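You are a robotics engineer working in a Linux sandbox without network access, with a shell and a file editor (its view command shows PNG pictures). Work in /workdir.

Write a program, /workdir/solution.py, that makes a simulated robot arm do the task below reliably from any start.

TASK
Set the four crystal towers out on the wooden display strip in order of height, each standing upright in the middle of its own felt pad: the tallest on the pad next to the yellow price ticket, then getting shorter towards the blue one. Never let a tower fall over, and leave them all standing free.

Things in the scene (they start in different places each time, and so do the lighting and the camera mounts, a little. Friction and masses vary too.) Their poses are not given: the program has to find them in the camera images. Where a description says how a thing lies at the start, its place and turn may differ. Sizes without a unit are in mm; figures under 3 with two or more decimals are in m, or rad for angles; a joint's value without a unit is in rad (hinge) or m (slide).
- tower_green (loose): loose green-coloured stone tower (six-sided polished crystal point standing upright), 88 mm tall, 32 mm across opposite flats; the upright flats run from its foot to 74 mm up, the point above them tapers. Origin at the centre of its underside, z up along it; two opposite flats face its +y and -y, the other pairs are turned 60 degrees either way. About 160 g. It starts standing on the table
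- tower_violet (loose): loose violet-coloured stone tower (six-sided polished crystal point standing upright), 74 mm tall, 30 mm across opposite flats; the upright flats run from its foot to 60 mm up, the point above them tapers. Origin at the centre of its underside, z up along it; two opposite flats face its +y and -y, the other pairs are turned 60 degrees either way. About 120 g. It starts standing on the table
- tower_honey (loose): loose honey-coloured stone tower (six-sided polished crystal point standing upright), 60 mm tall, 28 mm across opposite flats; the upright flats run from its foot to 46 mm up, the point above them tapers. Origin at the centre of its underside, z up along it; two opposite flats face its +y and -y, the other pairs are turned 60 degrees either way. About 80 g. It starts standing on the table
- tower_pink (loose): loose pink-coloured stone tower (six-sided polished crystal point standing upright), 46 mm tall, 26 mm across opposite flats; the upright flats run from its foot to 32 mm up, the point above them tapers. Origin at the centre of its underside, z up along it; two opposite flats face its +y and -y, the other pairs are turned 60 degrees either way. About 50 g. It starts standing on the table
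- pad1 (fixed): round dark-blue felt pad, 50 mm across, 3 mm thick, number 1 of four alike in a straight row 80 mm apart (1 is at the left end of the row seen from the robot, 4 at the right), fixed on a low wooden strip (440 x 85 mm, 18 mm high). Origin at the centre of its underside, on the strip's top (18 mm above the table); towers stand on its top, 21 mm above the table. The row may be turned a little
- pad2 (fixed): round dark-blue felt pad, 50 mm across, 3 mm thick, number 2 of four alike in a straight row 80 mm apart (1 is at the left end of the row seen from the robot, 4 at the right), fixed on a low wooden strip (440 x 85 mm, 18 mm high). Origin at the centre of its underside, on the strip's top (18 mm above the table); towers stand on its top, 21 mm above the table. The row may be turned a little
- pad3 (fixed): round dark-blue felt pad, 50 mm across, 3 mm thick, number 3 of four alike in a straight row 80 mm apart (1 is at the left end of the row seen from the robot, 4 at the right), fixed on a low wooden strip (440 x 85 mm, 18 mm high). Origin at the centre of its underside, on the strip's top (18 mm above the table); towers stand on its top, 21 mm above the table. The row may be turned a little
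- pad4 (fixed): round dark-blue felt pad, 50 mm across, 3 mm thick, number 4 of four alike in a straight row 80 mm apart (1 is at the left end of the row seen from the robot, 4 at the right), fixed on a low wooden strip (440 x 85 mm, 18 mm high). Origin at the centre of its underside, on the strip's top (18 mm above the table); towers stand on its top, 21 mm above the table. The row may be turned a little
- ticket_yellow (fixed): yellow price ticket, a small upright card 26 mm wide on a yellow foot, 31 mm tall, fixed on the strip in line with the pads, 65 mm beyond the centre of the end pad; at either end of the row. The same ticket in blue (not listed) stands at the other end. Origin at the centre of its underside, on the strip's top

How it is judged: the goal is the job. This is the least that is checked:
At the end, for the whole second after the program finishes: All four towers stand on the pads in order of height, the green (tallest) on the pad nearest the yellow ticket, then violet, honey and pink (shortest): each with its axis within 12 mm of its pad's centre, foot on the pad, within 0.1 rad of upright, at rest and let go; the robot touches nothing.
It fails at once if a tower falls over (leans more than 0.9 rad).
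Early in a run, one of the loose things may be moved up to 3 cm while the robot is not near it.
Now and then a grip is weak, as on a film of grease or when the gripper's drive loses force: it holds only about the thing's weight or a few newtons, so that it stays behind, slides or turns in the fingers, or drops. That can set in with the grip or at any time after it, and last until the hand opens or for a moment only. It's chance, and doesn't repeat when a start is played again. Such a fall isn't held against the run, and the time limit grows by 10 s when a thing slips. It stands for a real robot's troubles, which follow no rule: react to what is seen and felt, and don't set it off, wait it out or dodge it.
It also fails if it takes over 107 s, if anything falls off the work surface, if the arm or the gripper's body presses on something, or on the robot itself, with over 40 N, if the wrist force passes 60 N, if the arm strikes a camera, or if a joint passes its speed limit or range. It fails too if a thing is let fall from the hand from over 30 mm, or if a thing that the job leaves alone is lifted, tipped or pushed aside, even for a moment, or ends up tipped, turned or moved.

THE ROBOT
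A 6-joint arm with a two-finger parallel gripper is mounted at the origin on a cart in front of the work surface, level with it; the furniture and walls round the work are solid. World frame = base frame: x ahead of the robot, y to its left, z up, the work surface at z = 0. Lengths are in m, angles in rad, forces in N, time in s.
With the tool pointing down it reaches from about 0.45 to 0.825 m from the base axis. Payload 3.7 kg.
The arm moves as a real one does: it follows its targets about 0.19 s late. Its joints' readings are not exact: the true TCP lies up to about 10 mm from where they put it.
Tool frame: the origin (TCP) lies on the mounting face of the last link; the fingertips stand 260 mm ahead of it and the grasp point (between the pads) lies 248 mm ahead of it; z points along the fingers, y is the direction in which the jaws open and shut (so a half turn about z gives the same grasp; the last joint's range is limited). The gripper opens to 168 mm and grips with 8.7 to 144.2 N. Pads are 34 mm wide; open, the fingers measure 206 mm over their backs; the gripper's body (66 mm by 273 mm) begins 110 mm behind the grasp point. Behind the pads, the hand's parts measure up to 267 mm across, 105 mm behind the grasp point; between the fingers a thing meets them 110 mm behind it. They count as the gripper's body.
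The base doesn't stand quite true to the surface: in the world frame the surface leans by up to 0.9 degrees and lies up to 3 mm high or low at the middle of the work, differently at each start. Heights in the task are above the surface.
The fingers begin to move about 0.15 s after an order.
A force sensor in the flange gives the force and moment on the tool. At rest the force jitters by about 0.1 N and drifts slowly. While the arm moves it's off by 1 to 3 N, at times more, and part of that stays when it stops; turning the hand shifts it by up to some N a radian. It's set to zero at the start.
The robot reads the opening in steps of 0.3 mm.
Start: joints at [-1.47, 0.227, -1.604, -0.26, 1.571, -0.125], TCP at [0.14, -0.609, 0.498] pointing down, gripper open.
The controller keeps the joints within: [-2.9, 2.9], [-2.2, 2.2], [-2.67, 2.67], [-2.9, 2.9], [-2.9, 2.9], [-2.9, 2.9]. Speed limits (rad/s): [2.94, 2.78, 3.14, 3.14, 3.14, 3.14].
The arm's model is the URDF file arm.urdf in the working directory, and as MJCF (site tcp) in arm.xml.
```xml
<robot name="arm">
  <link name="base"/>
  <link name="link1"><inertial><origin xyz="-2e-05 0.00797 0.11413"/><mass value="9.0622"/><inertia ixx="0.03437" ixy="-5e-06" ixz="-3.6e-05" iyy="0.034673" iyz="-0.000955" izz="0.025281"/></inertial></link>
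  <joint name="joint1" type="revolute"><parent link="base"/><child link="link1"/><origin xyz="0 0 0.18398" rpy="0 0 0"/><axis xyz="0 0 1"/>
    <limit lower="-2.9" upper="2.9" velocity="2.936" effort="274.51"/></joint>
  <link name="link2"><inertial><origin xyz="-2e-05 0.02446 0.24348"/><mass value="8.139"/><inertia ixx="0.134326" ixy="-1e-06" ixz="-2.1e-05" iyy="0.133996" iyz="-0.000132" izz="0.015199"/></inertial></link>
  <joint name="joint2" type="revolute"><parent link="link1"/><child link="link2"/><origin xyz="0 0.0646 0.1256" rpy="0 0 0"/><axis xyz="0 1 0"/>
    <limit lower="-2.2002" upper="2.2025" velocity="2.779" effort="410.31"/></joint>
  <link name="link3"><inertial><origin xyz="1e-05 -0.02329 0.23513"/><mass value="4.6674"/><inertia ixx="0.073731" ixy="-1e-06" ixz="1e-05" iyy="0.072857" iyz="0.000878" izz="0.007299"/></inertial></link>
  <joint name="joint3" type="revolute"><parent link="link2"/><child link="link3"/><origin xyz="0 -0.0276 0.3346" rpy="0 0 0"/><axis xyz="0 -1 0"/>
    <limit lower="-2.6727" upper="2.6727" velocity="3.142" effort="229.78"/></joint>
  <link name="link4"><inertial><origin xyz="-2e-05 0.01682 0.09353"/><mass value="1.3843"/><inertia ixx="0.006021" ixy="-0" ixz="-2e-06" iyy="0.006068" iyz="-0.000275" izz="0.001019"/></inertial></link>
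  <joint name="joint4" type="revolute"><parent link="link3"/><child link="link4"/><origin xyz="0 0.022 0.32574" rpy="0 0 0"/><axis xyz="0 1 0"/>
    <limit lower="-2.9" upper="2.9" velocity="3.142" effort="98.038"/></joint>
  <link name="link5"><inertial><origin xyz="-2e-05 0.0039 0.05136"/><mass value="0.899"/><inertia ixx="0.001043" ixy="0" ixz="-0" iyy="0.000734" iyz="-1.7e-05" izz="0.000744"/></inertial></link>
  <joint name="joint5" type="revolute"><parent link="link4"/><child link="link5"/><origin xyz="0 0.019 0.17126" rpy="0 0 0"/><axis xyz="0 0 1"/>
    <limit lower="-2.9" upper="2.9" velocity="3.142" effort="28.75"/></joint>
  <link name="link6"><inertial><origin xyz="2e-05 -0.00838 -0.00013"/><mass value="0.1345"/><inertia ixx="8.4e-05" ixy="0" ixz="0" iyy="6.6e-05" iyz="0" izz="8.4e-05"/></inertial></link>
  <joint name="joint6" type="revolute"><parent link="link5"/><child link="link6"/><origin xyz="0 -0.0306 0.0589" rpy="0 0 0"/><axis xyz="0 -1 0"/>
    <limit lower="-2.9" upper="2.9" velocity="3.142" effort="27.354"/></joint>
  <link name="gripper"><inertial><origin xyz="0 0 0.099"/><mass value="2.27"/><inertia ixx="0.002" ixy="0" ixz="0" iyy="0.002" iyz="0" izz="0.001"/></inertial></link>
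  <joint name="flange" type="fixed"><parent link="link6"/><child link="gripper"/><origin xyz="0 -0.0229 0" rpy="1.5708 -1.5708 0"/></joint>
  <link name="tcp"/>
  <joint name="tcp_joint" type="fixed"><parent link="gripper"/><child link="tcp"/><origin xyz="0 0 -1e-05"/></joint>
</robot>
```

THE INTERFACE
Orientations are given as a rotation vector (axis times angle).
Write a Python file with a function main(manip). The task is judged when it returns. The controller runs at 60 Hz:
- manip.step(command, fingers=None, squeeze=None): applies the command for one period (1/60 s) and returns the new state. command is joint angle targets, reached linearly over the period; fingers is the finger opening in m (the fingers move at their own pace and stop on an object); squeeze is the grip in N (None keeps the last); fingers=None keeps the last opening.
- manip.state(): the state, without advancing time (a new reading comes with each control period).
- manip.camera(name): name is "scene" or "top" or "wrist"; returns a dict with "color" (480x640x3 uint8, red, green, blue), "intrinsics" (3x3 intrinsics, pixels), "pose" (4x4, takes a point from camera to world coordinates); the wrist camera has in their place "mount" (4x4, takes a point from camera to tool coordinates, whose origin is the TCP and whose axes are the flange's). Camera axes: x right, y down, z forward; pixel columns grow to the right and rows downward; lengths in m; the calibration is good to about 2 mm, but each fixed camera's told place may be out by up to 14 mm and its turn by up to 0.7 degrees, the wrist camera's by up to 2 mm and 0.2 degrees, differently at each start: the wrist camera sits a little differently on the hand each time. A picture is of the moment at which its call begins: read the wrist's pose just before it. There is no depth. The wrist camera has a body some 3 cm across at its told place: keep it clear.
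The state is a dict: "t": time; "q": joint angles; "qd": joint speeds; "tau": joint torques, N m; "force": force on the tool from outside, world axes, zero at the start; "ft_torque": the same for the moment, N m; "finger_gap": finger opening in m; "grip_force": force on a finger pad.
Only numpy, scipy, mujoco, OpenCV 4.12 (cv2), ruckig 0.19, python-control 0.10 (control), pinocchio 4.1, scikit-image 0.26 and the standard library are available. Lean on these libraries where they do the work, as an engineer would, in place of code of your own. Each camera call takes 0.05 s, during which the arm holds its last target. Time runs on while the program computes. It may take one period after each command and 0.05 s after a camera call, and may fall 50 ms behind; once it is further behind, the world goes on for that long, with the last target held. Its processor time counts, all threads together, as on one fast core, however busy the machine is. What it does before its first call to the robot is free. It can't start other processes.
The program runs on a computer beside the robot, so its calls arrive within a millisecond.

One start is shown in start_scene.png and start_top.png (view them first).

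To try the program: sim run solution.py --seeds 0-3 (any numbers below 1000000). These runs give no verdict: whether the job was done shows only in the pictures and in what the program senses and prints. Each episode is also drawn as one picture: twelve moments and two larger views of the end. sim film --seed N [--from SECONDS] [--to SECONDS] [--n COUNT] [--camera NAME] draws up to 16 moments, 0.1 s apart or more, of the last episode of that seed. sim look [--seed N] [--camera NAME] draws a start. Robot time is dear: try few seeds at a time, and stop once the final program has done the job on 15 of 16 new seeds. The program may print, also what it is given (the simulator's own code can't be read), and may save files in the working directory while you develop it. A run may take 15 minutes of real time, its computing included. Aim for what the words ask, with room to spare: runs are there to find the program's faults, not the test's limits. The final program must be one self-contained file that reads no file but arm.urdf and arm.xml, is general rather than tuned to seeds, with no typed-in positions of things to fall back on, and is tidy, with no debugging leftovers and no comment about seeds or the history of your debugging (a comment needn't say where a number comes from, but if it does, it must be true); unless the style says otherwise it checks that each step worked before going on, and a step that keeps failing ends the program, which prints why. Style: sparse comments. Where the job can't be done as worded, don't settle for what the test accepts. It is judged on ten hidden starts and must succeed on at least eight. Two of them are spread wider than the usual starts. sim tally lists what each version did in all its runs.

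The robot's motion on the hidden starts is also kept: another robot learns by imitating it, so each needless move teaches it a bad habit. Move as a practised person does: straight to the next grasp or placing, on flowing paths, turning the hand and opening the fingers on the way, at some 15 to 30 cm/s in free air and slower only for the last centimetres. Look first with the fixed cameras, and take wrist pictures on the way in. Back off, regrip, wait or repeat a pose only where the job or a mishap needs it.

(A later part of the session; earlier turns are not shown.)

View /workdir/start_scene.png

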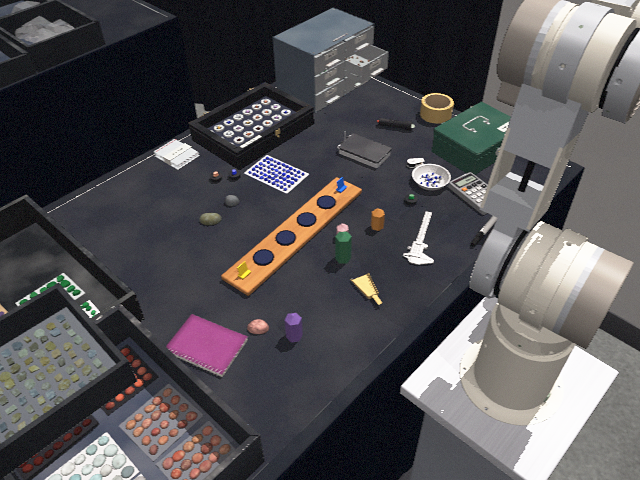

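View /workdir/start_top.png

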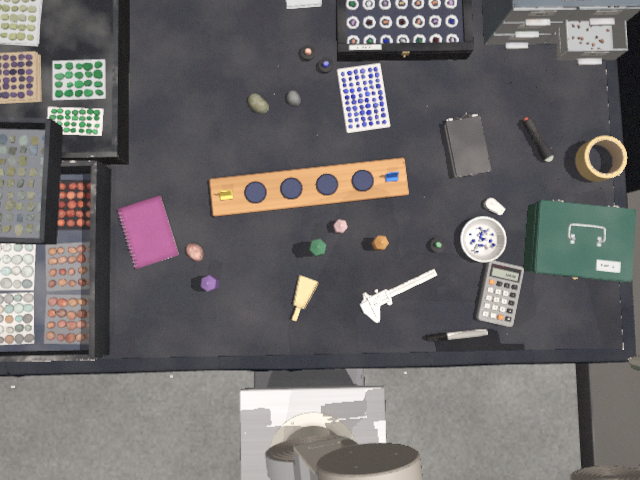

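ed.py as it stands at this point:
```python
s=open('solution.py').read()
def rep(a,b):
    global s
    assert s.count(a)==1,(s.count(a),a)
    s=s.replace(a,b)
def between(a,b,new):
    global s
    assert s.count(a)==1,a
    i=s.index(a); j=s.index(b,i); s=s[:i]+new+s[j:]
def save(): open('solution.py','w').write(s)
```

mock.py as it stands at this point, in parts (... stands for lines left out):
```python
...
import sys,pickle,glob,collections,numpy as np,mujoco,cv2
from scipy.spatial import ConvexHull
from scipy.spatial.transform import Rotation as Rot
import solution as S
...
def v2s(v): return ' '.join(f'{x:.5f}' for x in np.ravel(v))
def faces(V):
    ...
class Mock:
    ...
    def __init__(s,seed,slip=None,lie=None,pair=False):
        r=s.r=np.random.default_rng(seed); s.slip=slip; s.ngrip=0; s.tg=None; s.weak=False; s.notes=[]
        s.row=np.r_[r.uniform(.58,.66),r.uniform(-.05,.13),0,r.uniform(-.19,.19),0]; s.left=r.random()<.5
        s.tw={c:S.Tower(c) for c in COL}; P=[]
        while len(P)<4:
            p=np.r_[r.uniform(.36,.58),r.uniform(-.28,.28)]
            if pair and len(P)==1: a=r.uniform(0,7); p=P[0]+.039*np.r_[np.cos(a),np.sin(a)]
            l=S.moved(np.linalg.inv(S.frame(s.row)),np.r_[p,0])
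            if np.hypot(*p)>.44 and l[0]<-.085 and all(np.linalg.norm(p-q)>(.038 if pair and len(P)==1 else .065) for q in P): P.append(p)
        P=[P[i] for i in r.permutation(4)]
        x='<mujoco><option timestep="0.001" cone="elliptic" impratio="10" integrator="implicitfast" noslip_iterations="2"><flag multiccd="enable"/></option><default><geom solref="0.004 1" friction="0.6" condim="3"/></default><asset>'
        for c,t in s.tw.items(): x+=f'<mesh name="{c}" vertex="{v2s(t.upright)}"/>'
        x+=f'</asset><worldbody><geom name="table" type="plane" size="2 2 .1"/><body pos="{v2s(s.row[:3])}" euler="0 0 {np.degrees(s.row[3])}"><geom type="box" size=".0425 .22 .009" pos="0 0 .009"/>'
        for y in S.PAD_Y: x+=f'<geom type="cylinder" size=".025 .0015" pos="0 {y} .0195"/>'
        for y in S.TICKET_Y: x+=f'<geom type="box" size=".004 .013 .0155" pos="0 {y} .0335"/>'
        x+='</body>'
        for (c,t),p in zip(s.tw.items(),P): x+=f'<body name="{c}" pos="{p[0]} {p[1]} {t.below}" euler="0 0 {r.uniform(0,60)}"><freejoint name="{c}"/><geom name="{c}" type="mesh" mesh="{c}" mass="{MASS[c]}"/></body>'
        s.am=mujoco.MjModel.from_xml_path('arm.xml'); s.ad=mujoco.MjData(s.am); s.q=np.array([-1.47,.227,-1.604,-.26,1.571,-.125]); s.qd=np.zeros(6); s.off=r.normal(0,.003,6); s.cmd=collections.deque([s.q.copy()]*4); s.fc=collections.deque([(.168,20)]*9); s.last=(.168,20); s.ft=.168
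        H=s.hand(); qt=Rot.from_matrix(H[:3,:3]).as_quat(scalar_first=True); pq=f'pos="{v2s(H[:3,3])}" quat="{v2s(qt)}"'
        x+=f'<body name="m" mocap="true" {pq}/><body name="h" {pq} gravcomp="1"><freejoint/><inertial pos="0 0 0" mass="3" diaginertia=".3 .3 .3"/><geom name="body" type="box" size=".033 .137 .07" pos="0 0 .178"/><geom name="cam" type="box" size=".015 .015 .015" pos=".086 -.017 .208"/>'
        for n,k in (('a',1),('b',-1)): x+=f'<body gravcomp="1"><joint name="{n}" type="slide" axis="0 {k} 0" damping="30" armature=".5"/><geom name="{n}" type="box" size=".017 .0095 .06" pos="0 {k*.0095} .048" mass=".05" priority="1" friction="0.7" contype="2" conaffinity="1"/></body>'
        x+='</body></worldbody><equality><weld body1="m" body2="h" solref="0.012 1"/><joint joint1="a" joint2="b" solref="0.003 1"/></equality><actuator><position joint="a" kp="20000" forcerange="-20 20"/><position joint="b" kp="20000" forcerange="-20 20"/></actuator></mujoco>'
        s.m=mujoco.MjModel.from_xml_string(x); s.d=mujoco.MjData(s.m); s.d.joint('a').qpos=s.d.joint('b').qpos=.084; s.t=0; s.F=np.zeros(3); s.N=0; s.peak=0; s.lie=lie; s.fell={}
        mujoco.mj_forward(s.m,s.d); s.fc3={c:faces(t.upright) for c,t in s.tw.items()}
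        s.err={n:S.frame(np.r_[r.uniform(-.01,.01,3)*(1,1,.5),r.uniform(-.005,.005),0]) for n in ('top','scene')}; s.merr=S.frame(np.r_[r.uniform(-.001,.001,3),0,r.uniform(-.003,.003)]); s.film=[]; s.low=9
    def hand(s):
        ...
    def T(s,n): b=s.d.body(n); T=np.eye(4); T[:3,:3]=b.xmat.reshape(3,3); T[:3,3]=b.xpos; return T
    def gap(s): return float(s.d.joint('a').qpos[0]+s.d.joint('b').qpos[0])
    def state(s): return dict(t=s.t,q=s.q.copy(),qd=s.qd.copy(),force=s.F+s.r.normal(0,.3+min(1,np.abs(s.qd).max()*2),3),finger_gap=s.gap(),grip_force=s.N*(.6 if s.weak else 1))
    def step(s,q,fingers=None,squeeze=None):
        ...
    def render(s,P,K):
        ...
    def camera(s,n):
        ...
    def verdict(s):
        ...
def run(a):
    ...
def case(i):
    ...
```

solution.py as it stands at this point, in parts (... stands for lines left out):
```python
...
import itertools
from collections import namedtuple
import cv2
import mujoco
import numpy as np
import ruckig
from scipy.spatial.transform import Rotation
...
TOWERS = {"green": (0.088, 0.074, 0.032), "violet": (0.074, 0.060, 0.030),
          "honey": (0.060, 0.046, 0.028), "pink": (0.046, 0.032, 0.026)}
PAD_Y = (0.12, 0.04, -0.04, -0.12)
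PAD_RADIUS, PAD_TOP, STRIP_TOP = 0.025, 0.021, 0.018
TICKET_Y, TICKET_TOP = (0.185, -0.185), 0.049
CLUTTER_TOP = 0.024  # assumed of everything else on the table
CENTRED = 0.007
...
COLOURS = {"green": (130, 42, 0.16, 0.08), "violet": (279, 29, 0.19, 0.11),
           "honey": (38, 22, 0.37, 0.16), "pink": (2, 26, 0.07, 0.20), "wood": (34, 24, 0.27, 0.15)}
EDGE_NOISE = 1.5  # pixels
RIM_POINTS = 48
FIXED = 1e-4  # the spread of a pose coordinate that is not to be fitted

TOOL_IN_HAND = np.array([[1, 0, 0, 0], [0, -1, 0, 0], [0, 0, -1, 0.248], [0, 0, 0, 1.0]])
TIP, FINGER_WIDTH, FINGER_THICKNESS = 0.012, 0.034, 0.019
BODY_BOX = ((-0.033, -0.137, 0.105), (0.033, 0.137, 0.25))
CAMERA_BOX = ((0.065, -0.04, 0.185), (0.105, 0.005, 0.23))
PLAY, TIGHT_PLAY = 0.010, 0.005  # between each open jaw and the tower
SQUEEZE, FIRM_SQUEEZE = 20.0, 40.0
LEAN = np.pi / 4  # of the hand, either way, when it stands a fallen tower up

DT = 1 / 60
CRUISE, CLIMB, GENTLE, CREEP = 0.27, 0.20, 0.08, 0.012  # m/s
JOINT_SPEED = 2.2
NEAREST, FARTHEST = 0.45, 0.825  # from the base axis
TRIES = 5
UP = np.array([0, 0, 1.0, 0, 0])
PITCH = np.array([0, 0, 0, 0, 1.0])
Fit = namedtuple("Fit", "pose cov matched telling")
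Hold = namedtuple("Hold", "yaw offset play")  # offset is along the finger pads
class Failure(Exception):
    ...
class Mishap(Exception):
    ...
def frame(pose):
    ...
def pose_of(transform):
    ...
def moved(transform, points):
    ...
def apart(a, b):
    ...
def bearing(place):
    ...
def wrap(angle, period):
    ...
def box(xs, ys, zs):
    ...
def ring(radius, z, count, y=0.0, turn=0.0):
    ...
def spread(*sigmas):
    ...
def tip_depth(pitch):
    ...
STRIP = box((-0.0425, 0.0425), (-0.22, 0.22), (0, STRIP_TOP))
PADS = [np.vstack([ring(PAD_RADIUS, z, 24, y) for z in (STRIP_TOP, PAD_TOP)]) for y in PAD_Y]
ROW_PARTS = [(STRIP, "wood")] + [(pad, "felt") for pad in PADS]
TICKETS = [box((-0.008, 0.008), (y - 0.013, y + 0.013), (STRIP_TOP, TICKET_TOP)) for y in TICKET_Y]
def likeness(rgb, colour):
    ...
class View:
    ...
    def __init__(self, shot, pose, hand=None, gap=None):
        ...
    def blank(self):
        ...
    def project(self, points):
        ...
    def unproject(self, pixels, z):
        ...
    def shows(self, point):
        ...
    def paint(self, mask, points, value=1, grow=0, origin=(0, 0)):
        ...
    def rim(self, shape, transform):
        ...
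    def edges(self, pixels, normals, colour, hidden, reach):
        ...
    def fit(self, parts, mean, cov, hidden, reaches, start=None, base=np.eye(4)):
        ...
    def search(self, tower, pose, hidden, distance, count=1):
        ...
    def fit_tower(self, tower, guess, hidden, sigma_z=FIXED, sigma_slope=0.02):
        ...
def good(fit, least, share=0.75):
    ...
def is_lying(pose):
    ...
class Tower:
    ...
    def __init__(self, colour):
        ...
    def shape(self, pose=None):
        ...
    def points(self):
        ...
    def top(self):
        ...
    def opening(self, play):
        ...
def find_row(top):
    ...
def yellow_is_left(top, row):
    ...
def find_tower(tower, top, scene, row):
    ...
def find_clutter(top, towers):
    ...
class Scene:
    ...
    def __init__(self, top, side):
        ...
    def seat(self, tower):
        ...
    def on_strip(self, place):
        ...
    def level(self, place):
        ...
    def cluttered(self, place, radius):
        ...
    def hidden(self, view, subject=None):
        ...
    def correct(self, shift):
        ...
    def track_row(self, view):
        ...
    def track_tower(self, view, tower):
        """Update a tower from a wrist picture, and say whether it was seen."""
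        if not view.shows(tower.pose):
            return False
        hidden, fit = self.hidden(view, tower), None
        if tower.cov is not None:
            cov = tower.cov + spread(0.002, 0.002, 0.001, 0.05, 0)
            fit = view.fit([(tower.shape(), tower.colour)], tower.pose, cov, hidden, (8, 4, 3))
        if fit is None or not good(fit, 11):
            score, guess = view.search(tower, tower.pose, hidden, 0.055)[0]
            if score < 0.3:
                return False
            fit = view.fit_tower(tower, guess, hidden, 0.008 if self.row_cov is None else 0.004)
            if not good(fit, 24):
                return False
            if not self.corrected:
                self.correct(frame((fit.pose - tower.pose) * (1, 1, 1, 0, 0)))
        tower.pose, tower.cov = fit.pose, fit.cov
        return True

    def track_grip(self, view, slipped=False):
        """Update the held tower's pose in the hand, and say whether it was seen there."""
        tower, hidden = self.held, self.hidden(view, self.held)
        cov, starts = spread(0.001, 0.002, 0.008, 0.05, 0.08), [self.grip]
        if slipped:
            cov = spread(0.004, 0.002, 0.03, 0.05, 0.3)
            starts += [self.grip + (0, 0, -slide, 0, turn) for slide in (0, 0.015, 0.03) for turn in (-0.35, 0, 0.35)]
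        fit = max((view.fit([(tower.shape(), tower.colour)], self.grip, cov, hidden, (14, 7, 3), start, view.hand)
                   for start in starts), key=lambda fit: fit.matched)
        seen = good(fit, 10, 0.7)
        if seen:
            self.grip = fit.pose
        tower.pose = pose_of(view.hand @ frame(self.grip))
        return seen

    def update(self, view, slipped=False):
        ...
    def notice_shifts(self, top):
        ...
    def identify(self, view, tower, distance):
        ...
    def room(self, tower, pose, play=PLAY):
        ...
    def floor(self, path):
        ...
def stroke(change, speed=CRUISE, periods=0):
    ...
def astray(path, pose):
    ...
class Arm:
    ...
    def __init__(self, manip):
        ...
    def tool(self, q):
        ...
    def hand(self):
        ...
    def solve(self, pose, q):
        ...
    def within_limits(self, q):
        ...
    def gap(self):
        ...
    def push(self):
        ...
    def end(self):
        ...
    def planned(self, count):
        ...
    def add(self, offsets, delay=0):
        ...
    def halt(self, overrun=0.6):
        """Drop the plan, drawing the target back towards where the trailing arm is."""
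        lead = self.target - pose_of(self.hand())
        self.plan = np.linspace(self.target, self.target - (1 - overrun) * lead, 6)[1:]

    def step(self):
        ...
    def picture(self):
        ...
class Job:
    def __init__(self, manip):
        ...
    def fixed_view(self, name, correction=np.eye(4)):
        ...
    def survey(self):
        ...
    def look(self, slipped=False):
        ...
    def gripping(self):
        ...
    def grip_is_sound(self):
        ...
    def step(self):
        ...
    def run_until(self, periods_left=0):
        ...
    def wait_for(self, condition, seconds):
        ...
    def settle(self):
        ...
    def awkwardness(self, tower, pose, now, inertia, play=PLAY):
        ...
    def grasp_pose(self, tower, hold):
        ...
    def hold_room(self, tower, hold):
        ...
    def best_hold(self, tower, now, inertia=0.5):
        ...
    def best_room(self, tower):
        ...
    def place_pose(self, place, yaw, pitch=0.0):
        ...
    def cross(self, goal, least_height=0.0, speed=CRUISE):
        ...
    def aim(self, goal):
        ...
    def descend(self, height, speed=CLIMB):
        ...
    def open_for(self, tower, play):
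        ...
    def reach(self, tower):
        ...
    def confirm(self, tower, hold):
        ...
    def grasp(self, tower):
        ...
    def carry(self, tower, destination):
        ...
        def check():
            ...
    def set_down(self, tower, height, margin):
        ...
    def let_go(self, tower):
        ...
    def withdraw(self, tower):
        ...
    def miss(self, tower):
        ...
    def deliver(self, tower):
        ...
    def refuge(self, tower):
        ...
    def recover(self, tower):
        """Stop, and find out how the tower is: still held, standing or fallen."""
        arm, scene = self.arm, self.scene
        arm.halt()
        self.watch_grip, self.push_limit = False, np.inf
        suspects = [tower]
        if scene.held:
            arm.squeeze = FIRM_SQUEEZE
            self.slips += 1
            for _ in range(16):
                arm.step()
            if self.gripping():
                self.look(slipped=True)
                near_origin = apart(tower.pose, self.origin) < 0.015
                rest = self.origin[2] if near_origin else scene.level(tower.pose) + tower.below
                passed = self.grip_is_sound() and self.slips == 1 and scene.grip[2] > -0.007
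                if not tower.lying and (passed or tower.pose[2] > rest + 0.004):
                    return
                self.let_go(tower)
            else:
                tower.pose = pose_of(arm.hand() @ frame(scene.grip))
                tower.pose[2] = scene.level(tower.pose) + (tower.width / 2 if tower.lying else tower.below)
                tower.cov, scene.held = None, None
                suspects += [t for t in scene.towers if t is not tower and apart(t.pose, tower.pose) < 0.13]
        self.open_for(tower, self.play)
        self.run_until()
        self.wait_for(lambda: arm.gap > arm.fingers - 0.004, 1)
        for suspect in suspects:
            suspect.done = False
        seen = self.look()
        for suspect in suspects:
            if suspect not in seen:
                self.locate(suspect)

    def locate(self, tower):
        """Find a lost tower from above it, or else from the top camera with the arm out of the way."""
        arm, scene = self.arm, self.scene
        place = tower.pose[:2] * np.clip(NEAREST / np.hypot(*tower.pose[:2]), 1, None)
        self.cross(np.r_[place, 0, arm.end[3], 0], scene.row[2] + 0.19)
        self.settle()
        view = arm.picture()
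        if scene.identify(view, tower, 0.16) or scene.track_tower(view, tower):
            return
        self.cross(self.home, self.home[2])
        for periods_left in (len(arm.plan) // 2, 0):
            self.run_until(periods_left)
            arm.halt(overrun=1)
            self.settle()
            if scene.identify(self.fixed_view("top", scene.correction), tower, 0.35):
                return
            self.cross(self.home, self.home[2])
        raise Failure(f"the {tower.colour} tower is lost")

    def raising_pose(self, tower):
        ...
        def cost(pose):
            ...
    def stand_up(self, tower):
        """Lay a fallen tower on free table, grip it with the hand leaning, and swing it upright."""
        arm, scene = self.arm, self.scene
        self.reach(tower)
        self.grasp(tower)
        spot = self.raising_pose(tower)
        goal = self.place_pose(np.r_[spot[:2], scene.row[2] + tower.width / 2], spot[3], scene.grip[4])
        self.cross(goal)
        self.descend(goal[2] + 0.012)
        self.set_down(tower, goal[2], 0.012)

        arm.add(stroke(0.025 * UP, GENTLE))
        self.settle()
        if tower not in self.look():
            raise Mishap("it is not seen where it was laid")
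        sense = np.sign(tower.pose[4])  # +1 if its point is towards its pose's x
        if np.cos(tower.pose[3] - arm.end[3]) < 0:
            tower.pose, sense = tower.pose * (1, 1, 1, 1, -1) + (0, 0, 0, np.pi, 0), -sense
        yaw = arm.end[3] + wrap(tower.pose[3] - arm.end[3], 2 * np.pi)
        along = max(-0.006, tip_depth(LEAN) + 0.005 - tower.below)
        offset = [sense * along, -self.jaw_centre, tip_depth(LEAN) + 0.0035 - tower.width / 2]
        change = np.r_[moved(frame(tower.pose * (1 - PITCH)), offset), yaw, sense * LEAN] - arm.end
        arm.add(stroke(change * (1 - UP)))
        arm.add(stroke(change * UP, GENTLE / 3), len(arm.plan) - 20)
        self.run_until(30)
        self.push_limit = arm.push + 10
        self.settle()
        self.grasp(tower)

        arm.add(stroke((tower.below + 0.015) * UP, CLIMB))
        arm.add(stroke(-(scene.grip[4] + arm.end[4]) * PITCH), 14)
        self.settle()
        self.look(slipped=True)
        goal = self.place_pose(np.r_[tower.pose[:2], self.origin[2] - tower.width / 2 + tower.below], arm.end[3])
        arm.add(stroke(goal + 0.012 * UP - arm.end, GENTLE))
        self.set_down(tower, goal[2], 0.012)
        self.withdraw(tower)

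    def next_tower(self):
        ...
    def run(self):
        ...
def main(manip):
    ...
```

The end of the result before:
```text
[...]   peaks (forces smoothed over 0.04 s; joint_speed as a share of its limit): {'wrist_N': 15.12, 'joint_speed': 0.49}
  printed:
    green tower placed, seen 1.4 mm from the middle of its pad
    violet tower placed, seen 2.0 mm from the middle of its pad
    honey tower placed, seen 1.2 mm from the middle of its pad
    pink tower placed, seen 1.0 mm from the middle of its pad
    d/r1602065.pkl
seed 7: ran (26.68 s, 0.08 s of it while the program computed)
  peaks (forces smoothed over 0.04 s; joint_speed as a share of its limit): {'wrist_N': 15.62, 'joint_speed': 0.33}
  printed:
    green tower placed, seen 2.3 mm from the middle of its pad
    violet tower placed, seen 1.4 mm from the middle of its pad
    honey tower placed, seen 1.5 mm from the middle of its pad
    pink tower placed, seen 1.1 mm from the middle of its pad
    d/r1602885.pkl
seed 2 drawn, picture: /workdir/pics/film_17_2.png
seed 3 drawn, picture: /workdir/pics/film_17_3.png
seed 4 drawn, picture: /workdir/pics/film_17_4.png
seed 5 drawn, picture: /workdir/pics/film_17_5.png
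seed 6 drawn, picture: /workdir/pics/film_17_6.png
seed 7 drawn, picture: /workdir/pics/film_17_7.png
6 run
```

```bash
cd /workdir; export OMP_NUM_THREADS=1 OPENBLAS_NUM_THREADS=1; i=0; t(){ python mock.py one "$1" | cut -c1-100; python an.py d/mock.pkl $2 $3 | sed 's/row\[[^]]*\]//; s/cpu[0-9]* //' | cut -c1-170; cp m.png m$i.png; cp p.png p$i.png; i=$((i+1)); }; t "(8, (2, 1.15, 99, 0.5), False)" 10 17;  t "(6, (3, 0.98, 99, 0.5), False)" 17 30; t "(17, (4, 1.16, 99, 0.5), False)" 20 27; t "(13, (1, 0.56, 99, 0.5), False)" 3.5 8;  t "(26, (3, 0.98, 99, 0.5), False)" 13 19; python -c "
import cv2,numpy as np
cv2.imwrite('m.png',np.vstack([cv2.imread(f'm{i}.png')[:600 if i in(1,2) else 300] for i in range(5)]))"
```

View /workdir/m.png

View /workdir/p3.png

```text
FAIL (8, (2, 1.15, 99, 0.5), False) t=16.7 miss=[4.000e-01 9.990e+02 2.834e+02 3.003e+02] peak=30 fe
   10.63 seen gp   hand[553.1  -5.8 163.3 301.1]  violet[555.   -5.5  50.2 303.2   3.8] 
10.63 locate violet
11.27 locate honey
12.33 stand_up violet
12.33 reach violet
   12.60 seen vhp  hand[450.9 -69.  183.5 299.8]  violet[  503.1   -10.1    11.4   120.2 -1568.5] 
   13.08 seen vhp  hand[493.6 -22.7  99.2 157.2]  violet[  503.6   -10.4    11.3   120.8 -1570. ] 
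   13.32 seen v    hand[503.2 -10.7  42.5 122.4]  violet[  503.9   -10.4    11.4   120.  -1572.8] 
13.40 grasp violet
13.72 set_down violet
13.87 let_go violet
   14.73 seen v    hand[503.9 -10.2  35.6 120.1]  violet[  501.3   -12.7    11.5   121.1 -1570.8] 
FAIL (6, (3, 0.98, 99, 0.5), False) t=56.5 miss=[3.000e-01 5.000e-01 9.990e+02 1.095e+02] peak=89 fe
   17.02 seen gvp  hand[ 583.6   44.9  148.3 -391.9]  honey[ 592.    39.3   48.3 -393.9   10.2] 
17.02 locate honey
17.78 stand_up honey
17.78 reach honey
   18.13 seen hp   hand[ 591.1   38.8  188.5 -372.8]  honey[  542.     22.7    13.8  1001.3 -1560.6] 
   18.68 seen hp   hand[562.2  21.1 163.9 245.3]  honey[  542.3    22.1    14.4   993.2 -1567.5] 
   20.00 seen h    hand[526.7  -1.1  61.6 993.2]  honey[  542.8    21.3    15.    992.6 -1576.1] 
   20.35 seen h    hand[527.   -1.6  34.1 992.8]  honey[  542.6    21.1    14.5   992.7 -1577.8] 
20.45 grasp honey
20.70 set_down honey
22.07 recover honey
   22.63 seen h    hand[ 440.9  -34.8   39.4 1553.1]  honey[  441.5   -41.8    15.7  1549.4 -1576.2] 
22.63 locate pink
23.93 stand_up honey
23.93 reach honey
   24.22 seen hp   hand[ 507.6  -90.6  188.6 1553.1]  honey[ 442.8  -32.4   16.4 1553.6 1576.3] 
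   24.63 seen h    hand[ 464.5  -55.   108.9 1551.9]  honey[ 442.1  -32.7   15.9 1552.6 1576.1] 
   24.83 seen h    hand[ 446.2  -36.1   51.1 1553.1]  honey[ 441.7  -33.1   15.3 1553.3 1573.5] 
24.95 grasp honey
25.28 set_down honey
25.38 recover honey
   26.07 seen      hand[ 441.2  -33.1   17.9 1553.3]  honey[ 441.7  -33.1   14.  1553.3 1573.5] 
26.07 locate honey
27.47 locate pink
28.38 stand_up honey
28.38 reach honey
   28.68 seen hp   hand[ 508.6  -90.7  188.4 1553.1]  honey[ 450.8  -27.3   15.9 1538.3 1560.4] 
   29.10 seen h    hand[ 469.6  -47.3  108.1 1543.8]  honey[ 450.1  -27.6   15.8 1541.9 1563.5] 
   29.32 seen h    hand[ 453.1  -29.7   48.7 1539.4]  honey[ 449.8  -27.9   15.5 1541.  1555.4] 
29.42 grasp honey
29.75 set_down honey
29.87 recover honey
FAIL (17, (4, 1.16, 99, 0.5), False) t=38.2 miss=[3.00e-01 3.00e-01 4.00e-01 9.99e+02] peak=29 fell=
20.07 recover pink
   20.77 seen      hand[ 626.7 -164.4   91.8 -776.8]  pink[ 627.  -163.7   40.  -782.5    0.8] 
20.77 locate pink
23.52 locate honey
25.67 reach pink
   26.03 seen      hand[  649.1   -61.    185.1 -1055.8]  pink[ 624.8 -163.9   39.8  111.7    0. ] 
   26.43 seen      hand[ 633.  -132.8  131.9 -972.2]  pink[ 624.8 -163.9   40.1  112.2    0. ] 
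26.43 recover pink
   26.57 seen      hand[ 628.1 -153.7  101.5 -947.5]  pink[ 624.7 -163.9   40.4  111.5    0. ] 
26.57 locate pink
ok   (13, (1, 0.56, 99, 0.5), False) t=26.7 miss=[0.3 0.7 0.4 0.4] peak=104 fell={} low4=0.32 [] | g
   3.73 seen gh   hand[ 387.9  214.3  146.6 -227.8]  green[ 375.6  247.4   41.1 -189.9    0. ] 
   4.15 seen gh   hand[ 375.6  248.4   70.8 -189. ]  green[ 375.7  247.3   41.3 -196.3    0. ] 
4.28 grasp green
4.58 carry green
   5.00 seen h    hand[ 375.9  247.4   55.5 -196.4]  green[ 375.9  247.4   55.5 -196.4    0. ] grip[ 0.   0.  -0.1  0.   0. ]
5.15 recover green
   5.80 seen gh   hand[ 388.7  246.1   89.9 -226.4]  green[ 383.2  247.    41.5 -220.3    0. ] 
5.80 reach green
6.67 grasp green
6.97 carry green
   7.38 seen h    hand[ 383.4  247.1   55.7 -220.4]  green[ 383.3  247.1   55.6 -220.4    0. ] grip[-0.   0.  -0.1  0.   0. ]
   7.62 seen gh   hand[ 391.8  246.4   88.  -240.6]  green[ 391.7  246.    87.7 -240.7    9.3] grip[-0.1 -0.4 -0.3 -0.1  9.3]
FAIL (26, (3, 0.98, 99, 0.5), False) t=43.5 miss=[6.00e-01 6.00e-01 9.99e+02 1.79e+02] peak=2835 fel
13.00 recover honey
   13.72 seen gv   hand[ 556.2  -91.9  148.6 -288.2]  honey[ 557.6  -90.5   28.1 -288.3    1.4] 
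13.72 locate honey
14.48 stand_up honey
14.48 reach honey
   15.18 seen h    hand[ 527.1  -82.4   95.8 -206.4]  honey[  523.6   -80.9    15.7  -196.7 -1587.7] 
   15.42 seen h    hand[ 523.7  -81.3   47.3 -197.9]  honey[  523.9   -80.7    15.4  -197.7 -1583. ] 
15.52 grasp honey
15.85 set_down honey
15.95 recover honey
   16.65 seen gvh  hand[ 523.9  -80.5   18.  -197.7]  honey[  526.9   -80.      0.7  -193.7 -1581.2] 
16.65 stand_up honey
16.65 reach honey
17.07 recover honey
   17.15 seen h    hand[ 520.7  -79.1    7.8 -195.1]  honey[  532.2   -90.3    10.7  -200.4 -1582.1] 
17.15 stand_up honey
17.15 reach honey
17.22 recover honey
   17.30 seen h    hand[ 520.1  -78.8    6.1 -194.6]  honey[  533.3   -90.7    13.   -200.9 -1583.8] 
17.30 stand_up honey
17.30 reach honey
17.73 grasp honey
18.05 set_down honey
```

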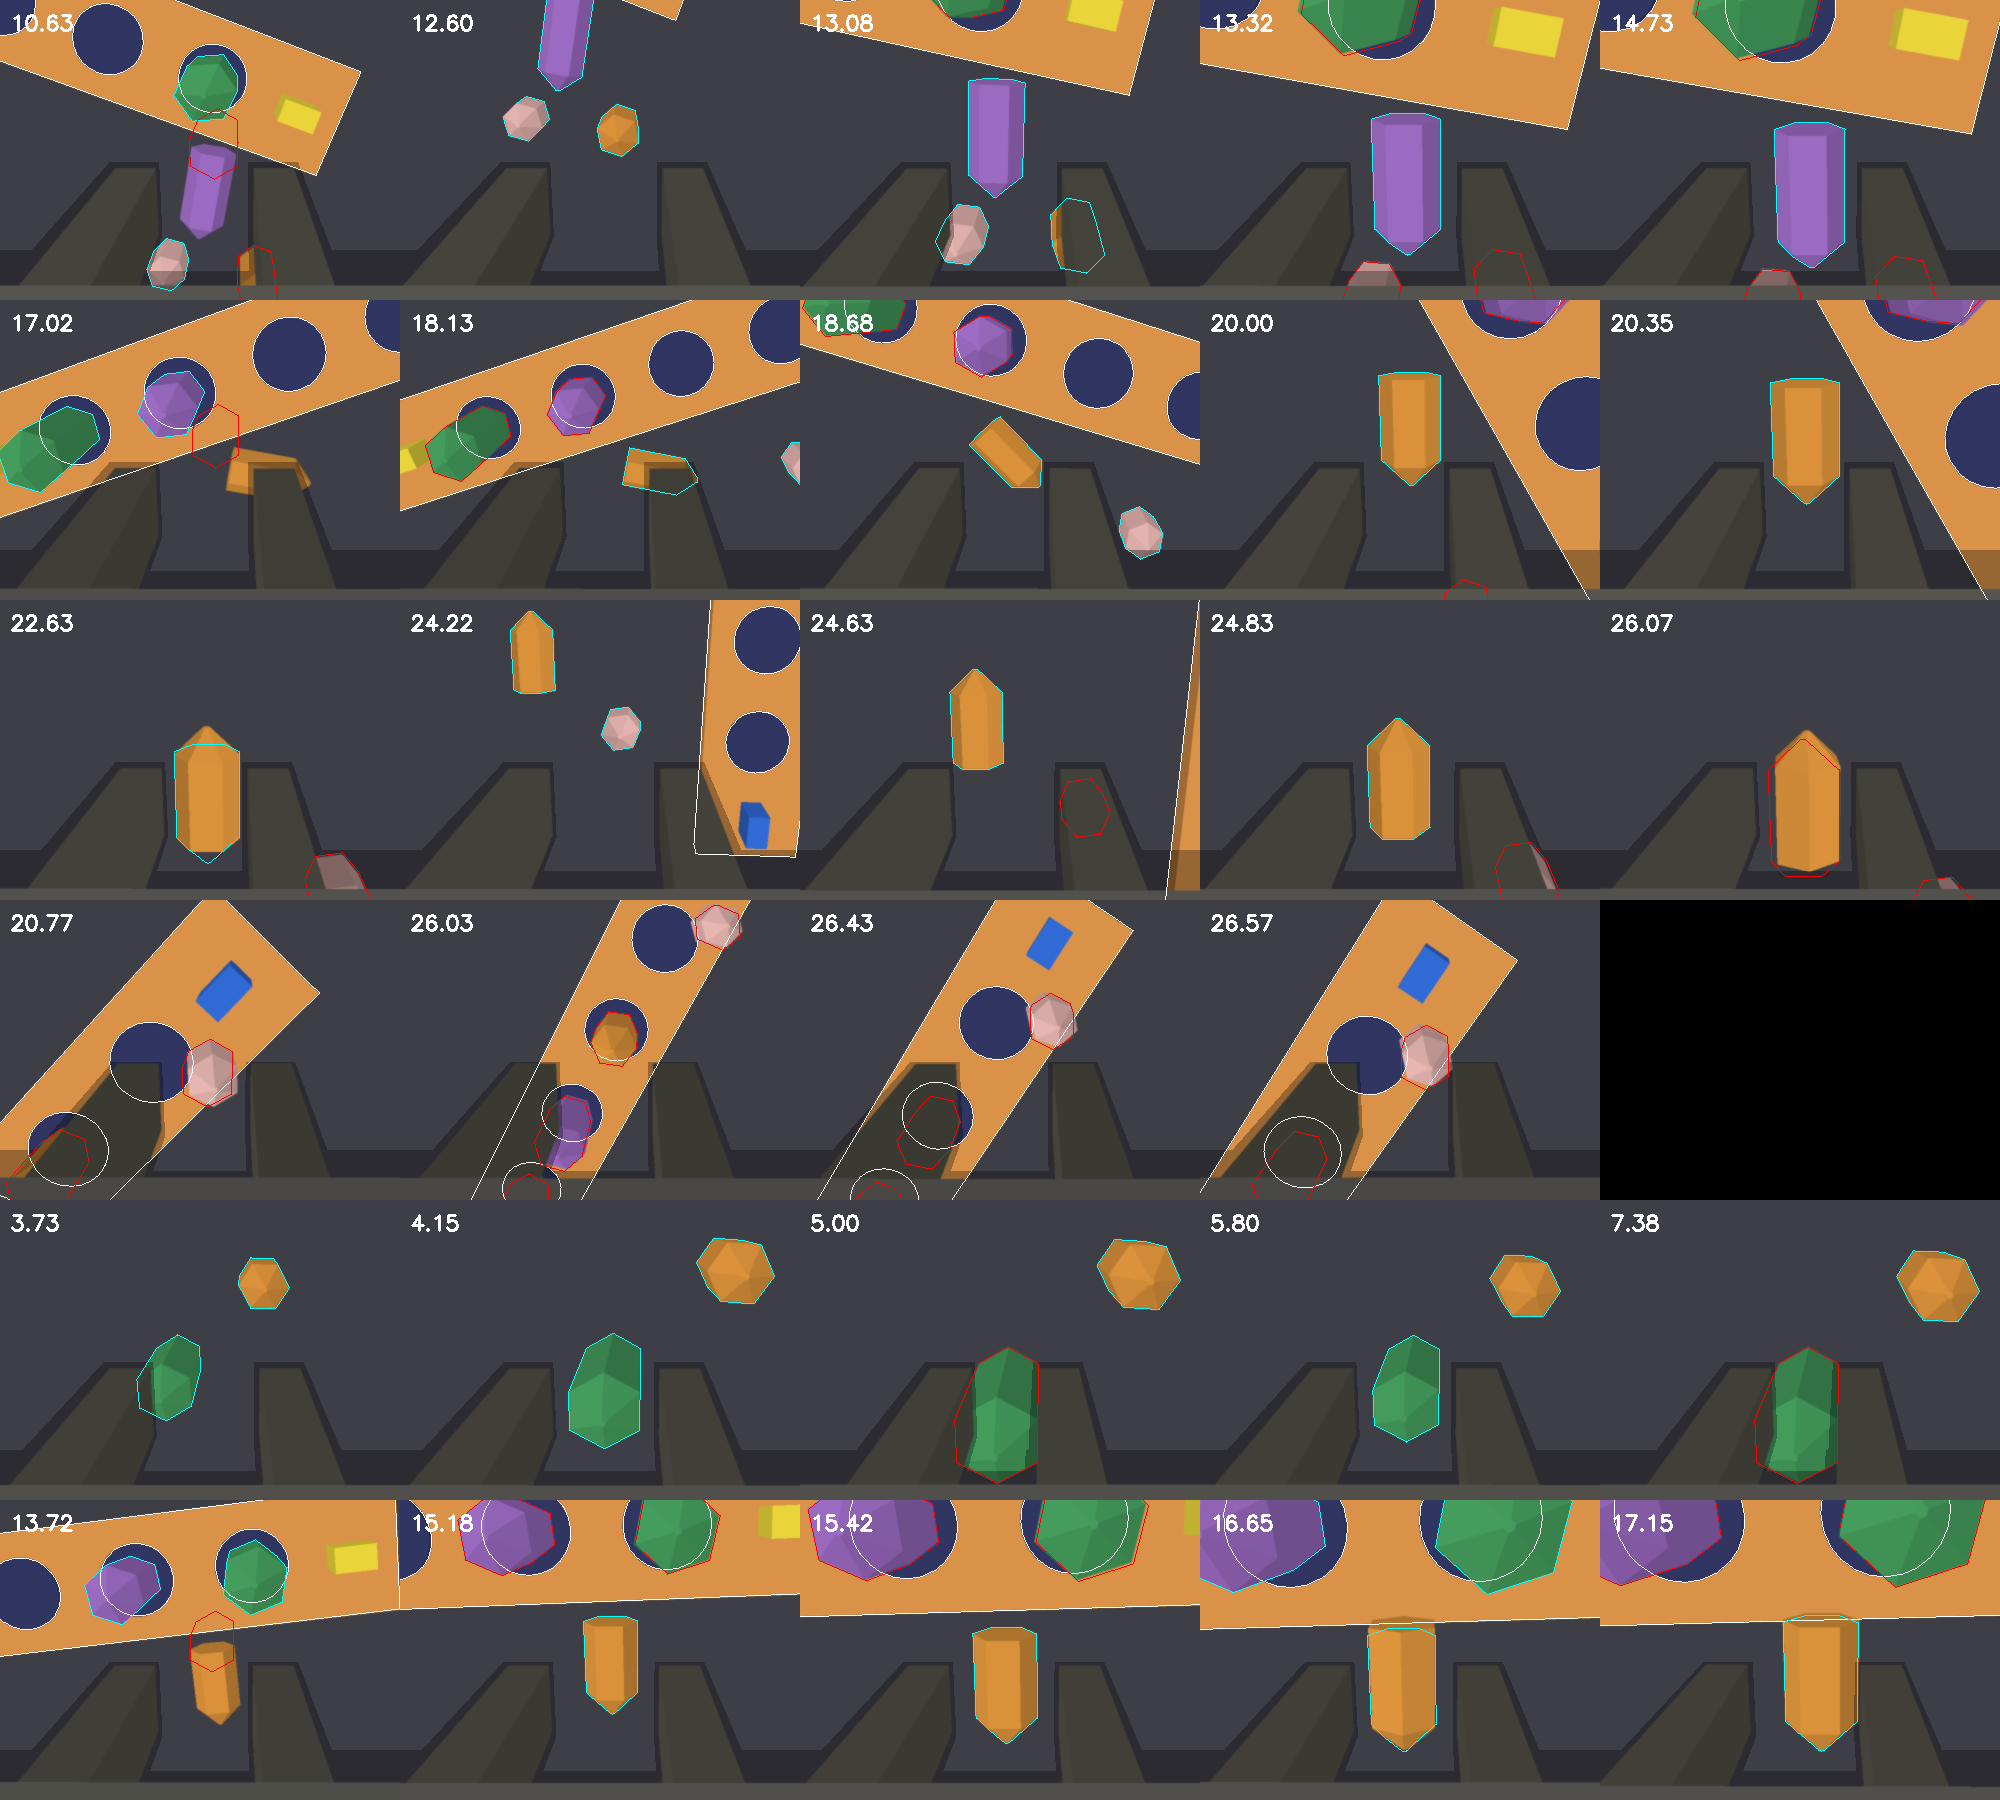

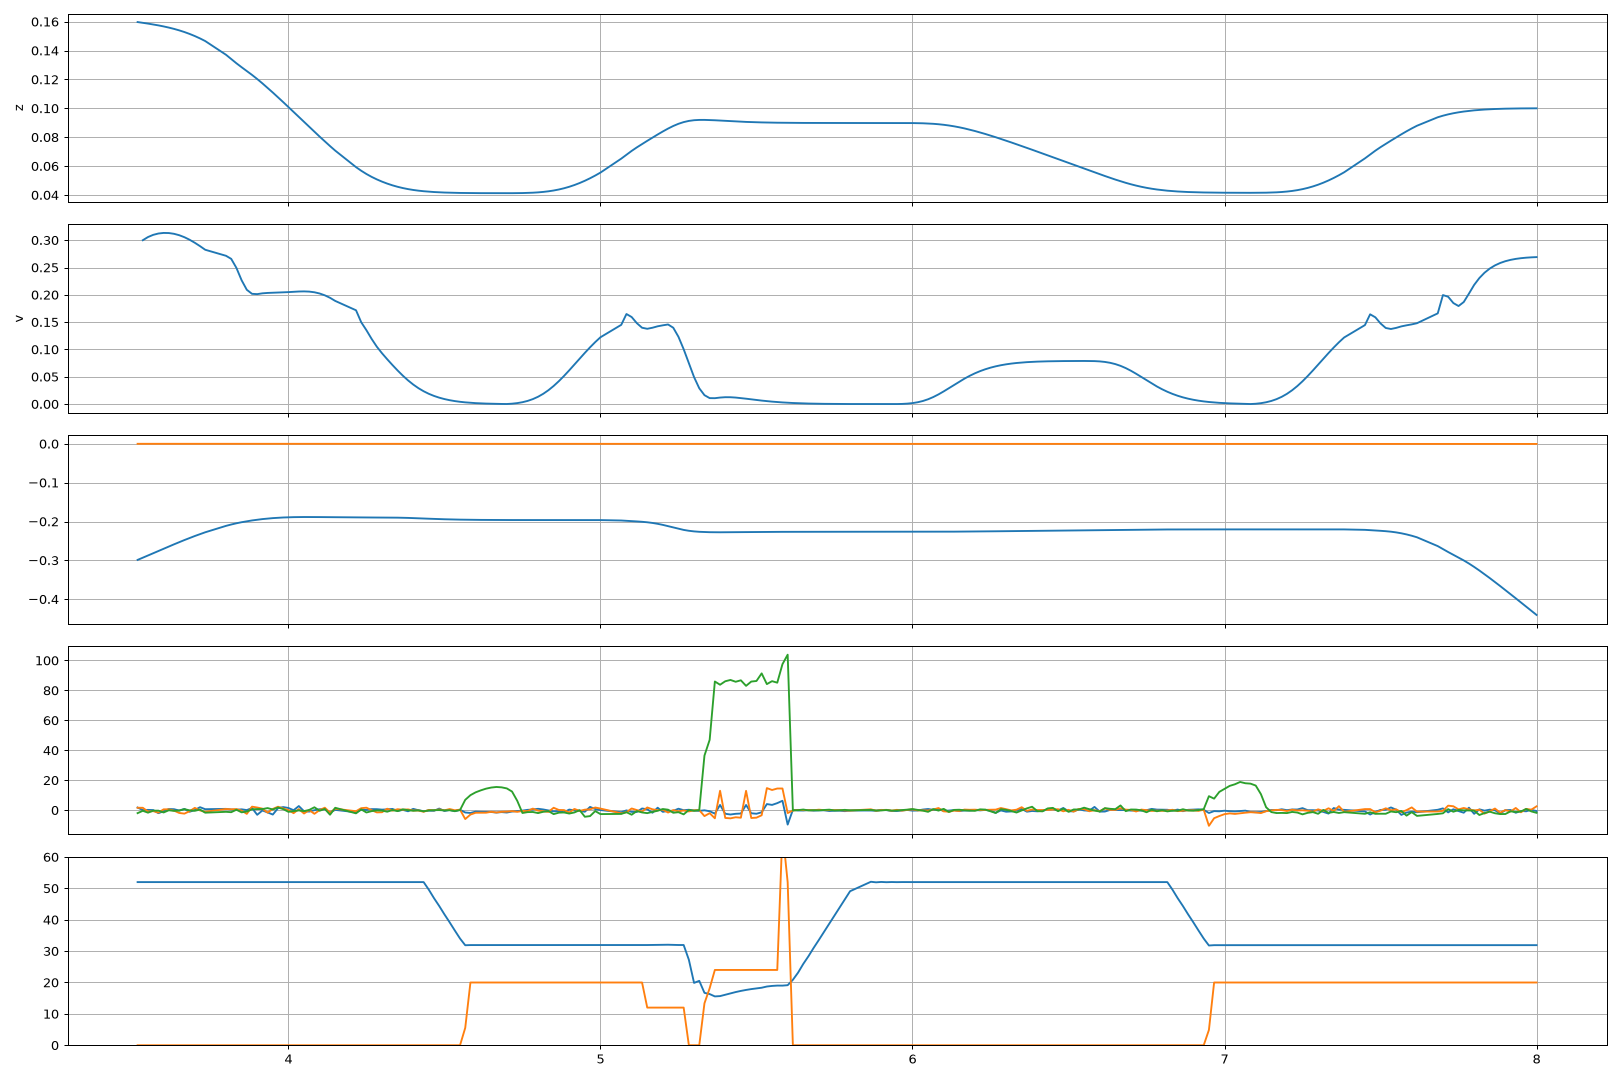

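```bash
cd /workdir; python - <<'E'
from ed import *
rep("SQUEEZE, FIRM_SQUEEZE = 20.0, 40.0","SQUEEZE, FIRM_SQUEEZE = 16.0, 24.0  # light, as a squeeze on the point would wedge the hand up")
rep('''        lead = self.target - pose_of(self.hand())
        self.plan = np.linspace(self.target, self.target - (1 - overrun) * lead, 6)[1:]''','''        back = (1 - overrun) * (pose_of(self.hand()) - self.target)
        back[2] = max(back[2], 0)
        self.plan = np.linspace(self.target, self.target + back, 6)[1:]''')
rep('''drawing the target back towards where the trailing arm is."""''','''drawing the target back towards where the trailing arm is, but never down."""''')
rep('''            arm.squeeze = FIRM_SQUEEZE
            self.slips += 1
            for _ in range(16):
                arm.step()
''','''            self.slips += 1
            for _ in range(16):
                if self.gripping():
                    arm.step()
''')
rep("apart(t.pose, tower.pose) < 0.13]","apart(t.pose, tower.pose) < 0.1]")
rep('''                self.locate(suspect)
''','''                seen += self.locate(suspect)
''')
rep('''or else from the top camera with the arm out of the way."""''','''or else from the top camera with the arm out of the way.

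        Returns the towers seen on the way.
        """''')
rep('''        if scene.identify(view, tower, 0.16) or scene.track_tower(view, tower):
            return
        self.cross(self.home, self.home[2])
        for periods_left in (len(arm.plan) // 2, 0):
            self.run_until(periods_left)
            arm.halt(overrun=1)
            self.settle()
            if scene.identify(self.fixed_view("top", scene.correction), tower, 0.35):
                return
            self.cross(self.home, self.home[2])
        raise Failure(f"the {tower.colour} tower is lost")
''','''        found = scene.identify(view, tower, 0.16)
        seen = scene.update(view)
        if not found and tower not in seen:
            self.cross(self.home, self.home[2])
            self.settle()
            if not scene.identify(self.fixed_view("top", scene.correction), tower, 0.35):
                raise Failure(f"the {tower.colour} tower is lost")
        return seen
''')
rep('''        self.descend(goal[2] + 0.012)
''','''        self.descend(goal[2] + 0.012)
        self.run_until(14)
''')
rep('''            fit = view.fit_tower(tower, guess, hidden, 0.008 if self.row_cov is None else 0.004)
            if not good(fit, 24):''','''            sigma_z = 0.008 if self.row_cov is None else 0.004
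            fit = view.fit_tower(tower, guess, hidden, sigma_z)
            if not good(fit, 24) or abs(fit.pose[2] - guess[2]) > 2.5 * sigma_z:''')
rep("seen = good(fit, 10, 0.7)","seen = good(fit, 7, 0.7)")
save()
E
sed -i 's/<geom solref="0.004 1"/<geom solref="0.003 1" solimp="0.99 0.999 0.001"/' mock.py
python mkdev.py; export OMP_NUM_THREADS=1 OPENBLAS_NUM_THREADS=1; python mock.py drop 0 32 | grep -v "^ok.*peak=[1-5]. .*\[\] | [a-z]* tower: the grip went weak$" | cut -c1-420
python - <<'E'
import pickle,glob
for f in sorted(glob.glob('d/r1[56]?????.pkl')):
    R=pickle.load(open(f,'rb')); print(f,' '.join(d['held'][0]+('+' if d['held'] in d['seen'] else '-')+f"{d['grip'][2]*1e3:.0f}" for t,n,d in R['ev'] if n=='look' and d['held']))
E
```

```text
ok   (0, (1, 0.98, 99, 0.5), False) t=42.1 miss=[0.5 0.1 0.3 0.3] peak=40 fell={'green': 6.3} low4=0.23 [] | green tower: the grip went weak; green tower: it slipped out of the fingers
ok   (3, (2, 0.71, 99, 0.5), False) t=43.5 miss=[0.2 0.4 0.5 0.5] peak=158 fell={'violet': 8.7} low4=0.30 [] | violet tower: the grip went weak; violet tower: it is not seen where it was laid; violet tower: the grip went weak
FAIL (6, (3, 0.98, 99, 0.5), False) t=23.1 miss=[1.000e-01 6.000e-01 9.990e+02 1.095e+02] peak=4301 fell={'honey': 16.5} low4=0.32 ['b hits strip @21.7'] | honey tower: the grip went weak; honey tower: the fingers came down on something; honey tower: the fingers came down on something; honey tower: the fingers came down on something; honey tower: the fingers came down on something; honey tower: the fingers came down 
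ok   (8, (2, 1.15, 99, 0.5), False) t=59.7 miss=[0.1 0.4 0.4 0.5] peak=34 fell={'violet': 10.3} low4=0.23 [] | violet tower: the grip went weak; violet tower: it is not seen standing where it was set down
ok   (10, (3, 0.93, 99, 0.5), False) t=25.3 miss=[0.3 0.3 1.7 0.3] peak=97 fell={} low4=0.32 [] | honey tower: the grip went weak
ok   (11, (2, 0.95, 99, 0.5), False) t=41.4 miss=[0.1 0.4 0.4 0.2] peak=53 fell={'violet': 9.7} low4=0.32 [] | violet tower: the grip went weak; violet tower: it is not seen where it was expected; violet tower: the grip went weak
ok   (12, (3, 1.12, 99, 0.5), False) t=28.2 miss=[2.1 0.4 0.4 0.4] peak=36 fell={} low4=0.32 [] | green tower: the grip went weak; violet tower: the grip went weak; violet tower: the grip went weak
ok   (15, (3, 0.99, 99, 0.5), False) t=27.3 miss=[0.6 0.3 2.2 0.4] peak=49 fell={} low4=0.32 [] | honey tower: the grip went weak; honey tower: it is not seen where it was expected; honey tower: the grip went weak; honey tower: the grip went weak; honey tower: the grip went weak
ok   (16, (3, 0.85, 99, 0.5), False) t=31.9 miss=[0.4 0.3 0.4 0.9] peak=43 fell={'honey': 14.4} low4=0.32 [] | honey tower: the grip went weak; honey tower: it slipped out of the fingers; honey tower: it slipped out of the fingers
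ok   (18, (4, 0.86, 99, 0.5), False) t=24.9 miss=[0.1 0.3 0.4 0.7] peak=37 fell={} low4=0.32 [] | pink tower: the grip went weak; pink tower: the grip went weak
FAIL (19, (2, 0.82, 99, 0.5), False) t=10.1 miss=[999.  133.9 239.7 215.1] peak=2533 fell={'green': 6.3} low4=0.33 ['a hits strip @8.7', 'b hits strip @8.7'] | green tower: the grip went weak; green tower: the grip went weak; green tower: the fingers came down on something; green tower: the fingers came down on something; green tower: the fingers came down on something; green tower: the fingers came down on something
ok   (21, (1, 0.56, 99, 0.5), False) t=25.9 miss=[0.3 1.7 0.6 1. ] peak=35 fell={} low4=0.32 [] | green tower: the grip went weak; honey tower: the grip went weak
ok   (25, (3, 1.0, 99, 0.5), False) t=36.3 miss=[0.7 1.7 0.4 0.4] peak=33 fell={'honey': 15.6} low4=0.32 [] | honey tower: the grip went weak; honey tower: it slipped out of the fingers
FAIL (26, (3, 0.98, 99, 0.5), False) t=40.7 miss=[6.00e-01 5.00e-01 9.99e+02 1.79e+02] peak=41 fell={'honey': 13.4} low4=0.25 [] | honey tower: the grip went weak; honey tower: it slipped out of the fingers; honey tower: it slipped out of the fingers; honey tower: it slipped out of the fingers; honey tower: it slipped out of the fingers; honey tower: it is not seen standing where it was set down; stopped: the honey t
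FAIL (29, (3, 1.16, 99, 0.5), False) t=20.5 miss=[  0.3   0.7  42.2 138.7] peak=44 fell={} low4=0.33 [] | honey tower: the grip went weak; stopped: the honey tower is lost
FAIL (31, (4, 1.26, 99, 0.5), False) t=57.4 miss=[6.00e-01 4.00e-01 3.00e-01 9.99e+02] peak=38 fell={} low4=0.32 [] | pink tower: the grip went weak; pink tower: it is not seen where it was expected; pink tower: it is not seen where it was expected; pink tower: it is not seen where it was expected; pink tower: it is not seen where it was expected; pink tower: it is not seen where it was expected; stopped: the pink to
27 of 32
d/r1597802.pkl g+-2 g+-2 g+-2 v+-3 v+-3 v--3 h+-3 h+-3 h+-3 h+-3 p+-3 p+-3 p+-3 p+-3
d/r1598166.pkl g+-2 g+-2 g+-2 v+-3 v+-3 v--3 h+-3 h+-3 h+-3 p+-2 p+-2 p+-2 p+-2
d/r1598534.pkl g+-1 g+-1 g+-1 g+-1 v+-0 v+-0 v+-0 h+-2 h+-2 h+-2 p+-3 p+-3 p+-3 p+-3
d/r1599312.pkl g+-2 g+-2 g+-1 v+-3 v+-3 v+-3 v--3 h+-2 h+-2 h+-2 p+-3 p+-3 p+-3
d/r1602065.pkl g+-1 g+-1 g+-1 g+-1 v+-2 v+-2 v+-2 v--2 h+-2 h+-2 h+-2 p+-3 p--3 p+-3
d/r1602885.pkl g--2 g--2 g+-1 v+-4 v+-4 v+-4 v--4 h+-4 h+-4 h+-4 h+-4 p+-2 p+-2 p+-2 p+-2
```

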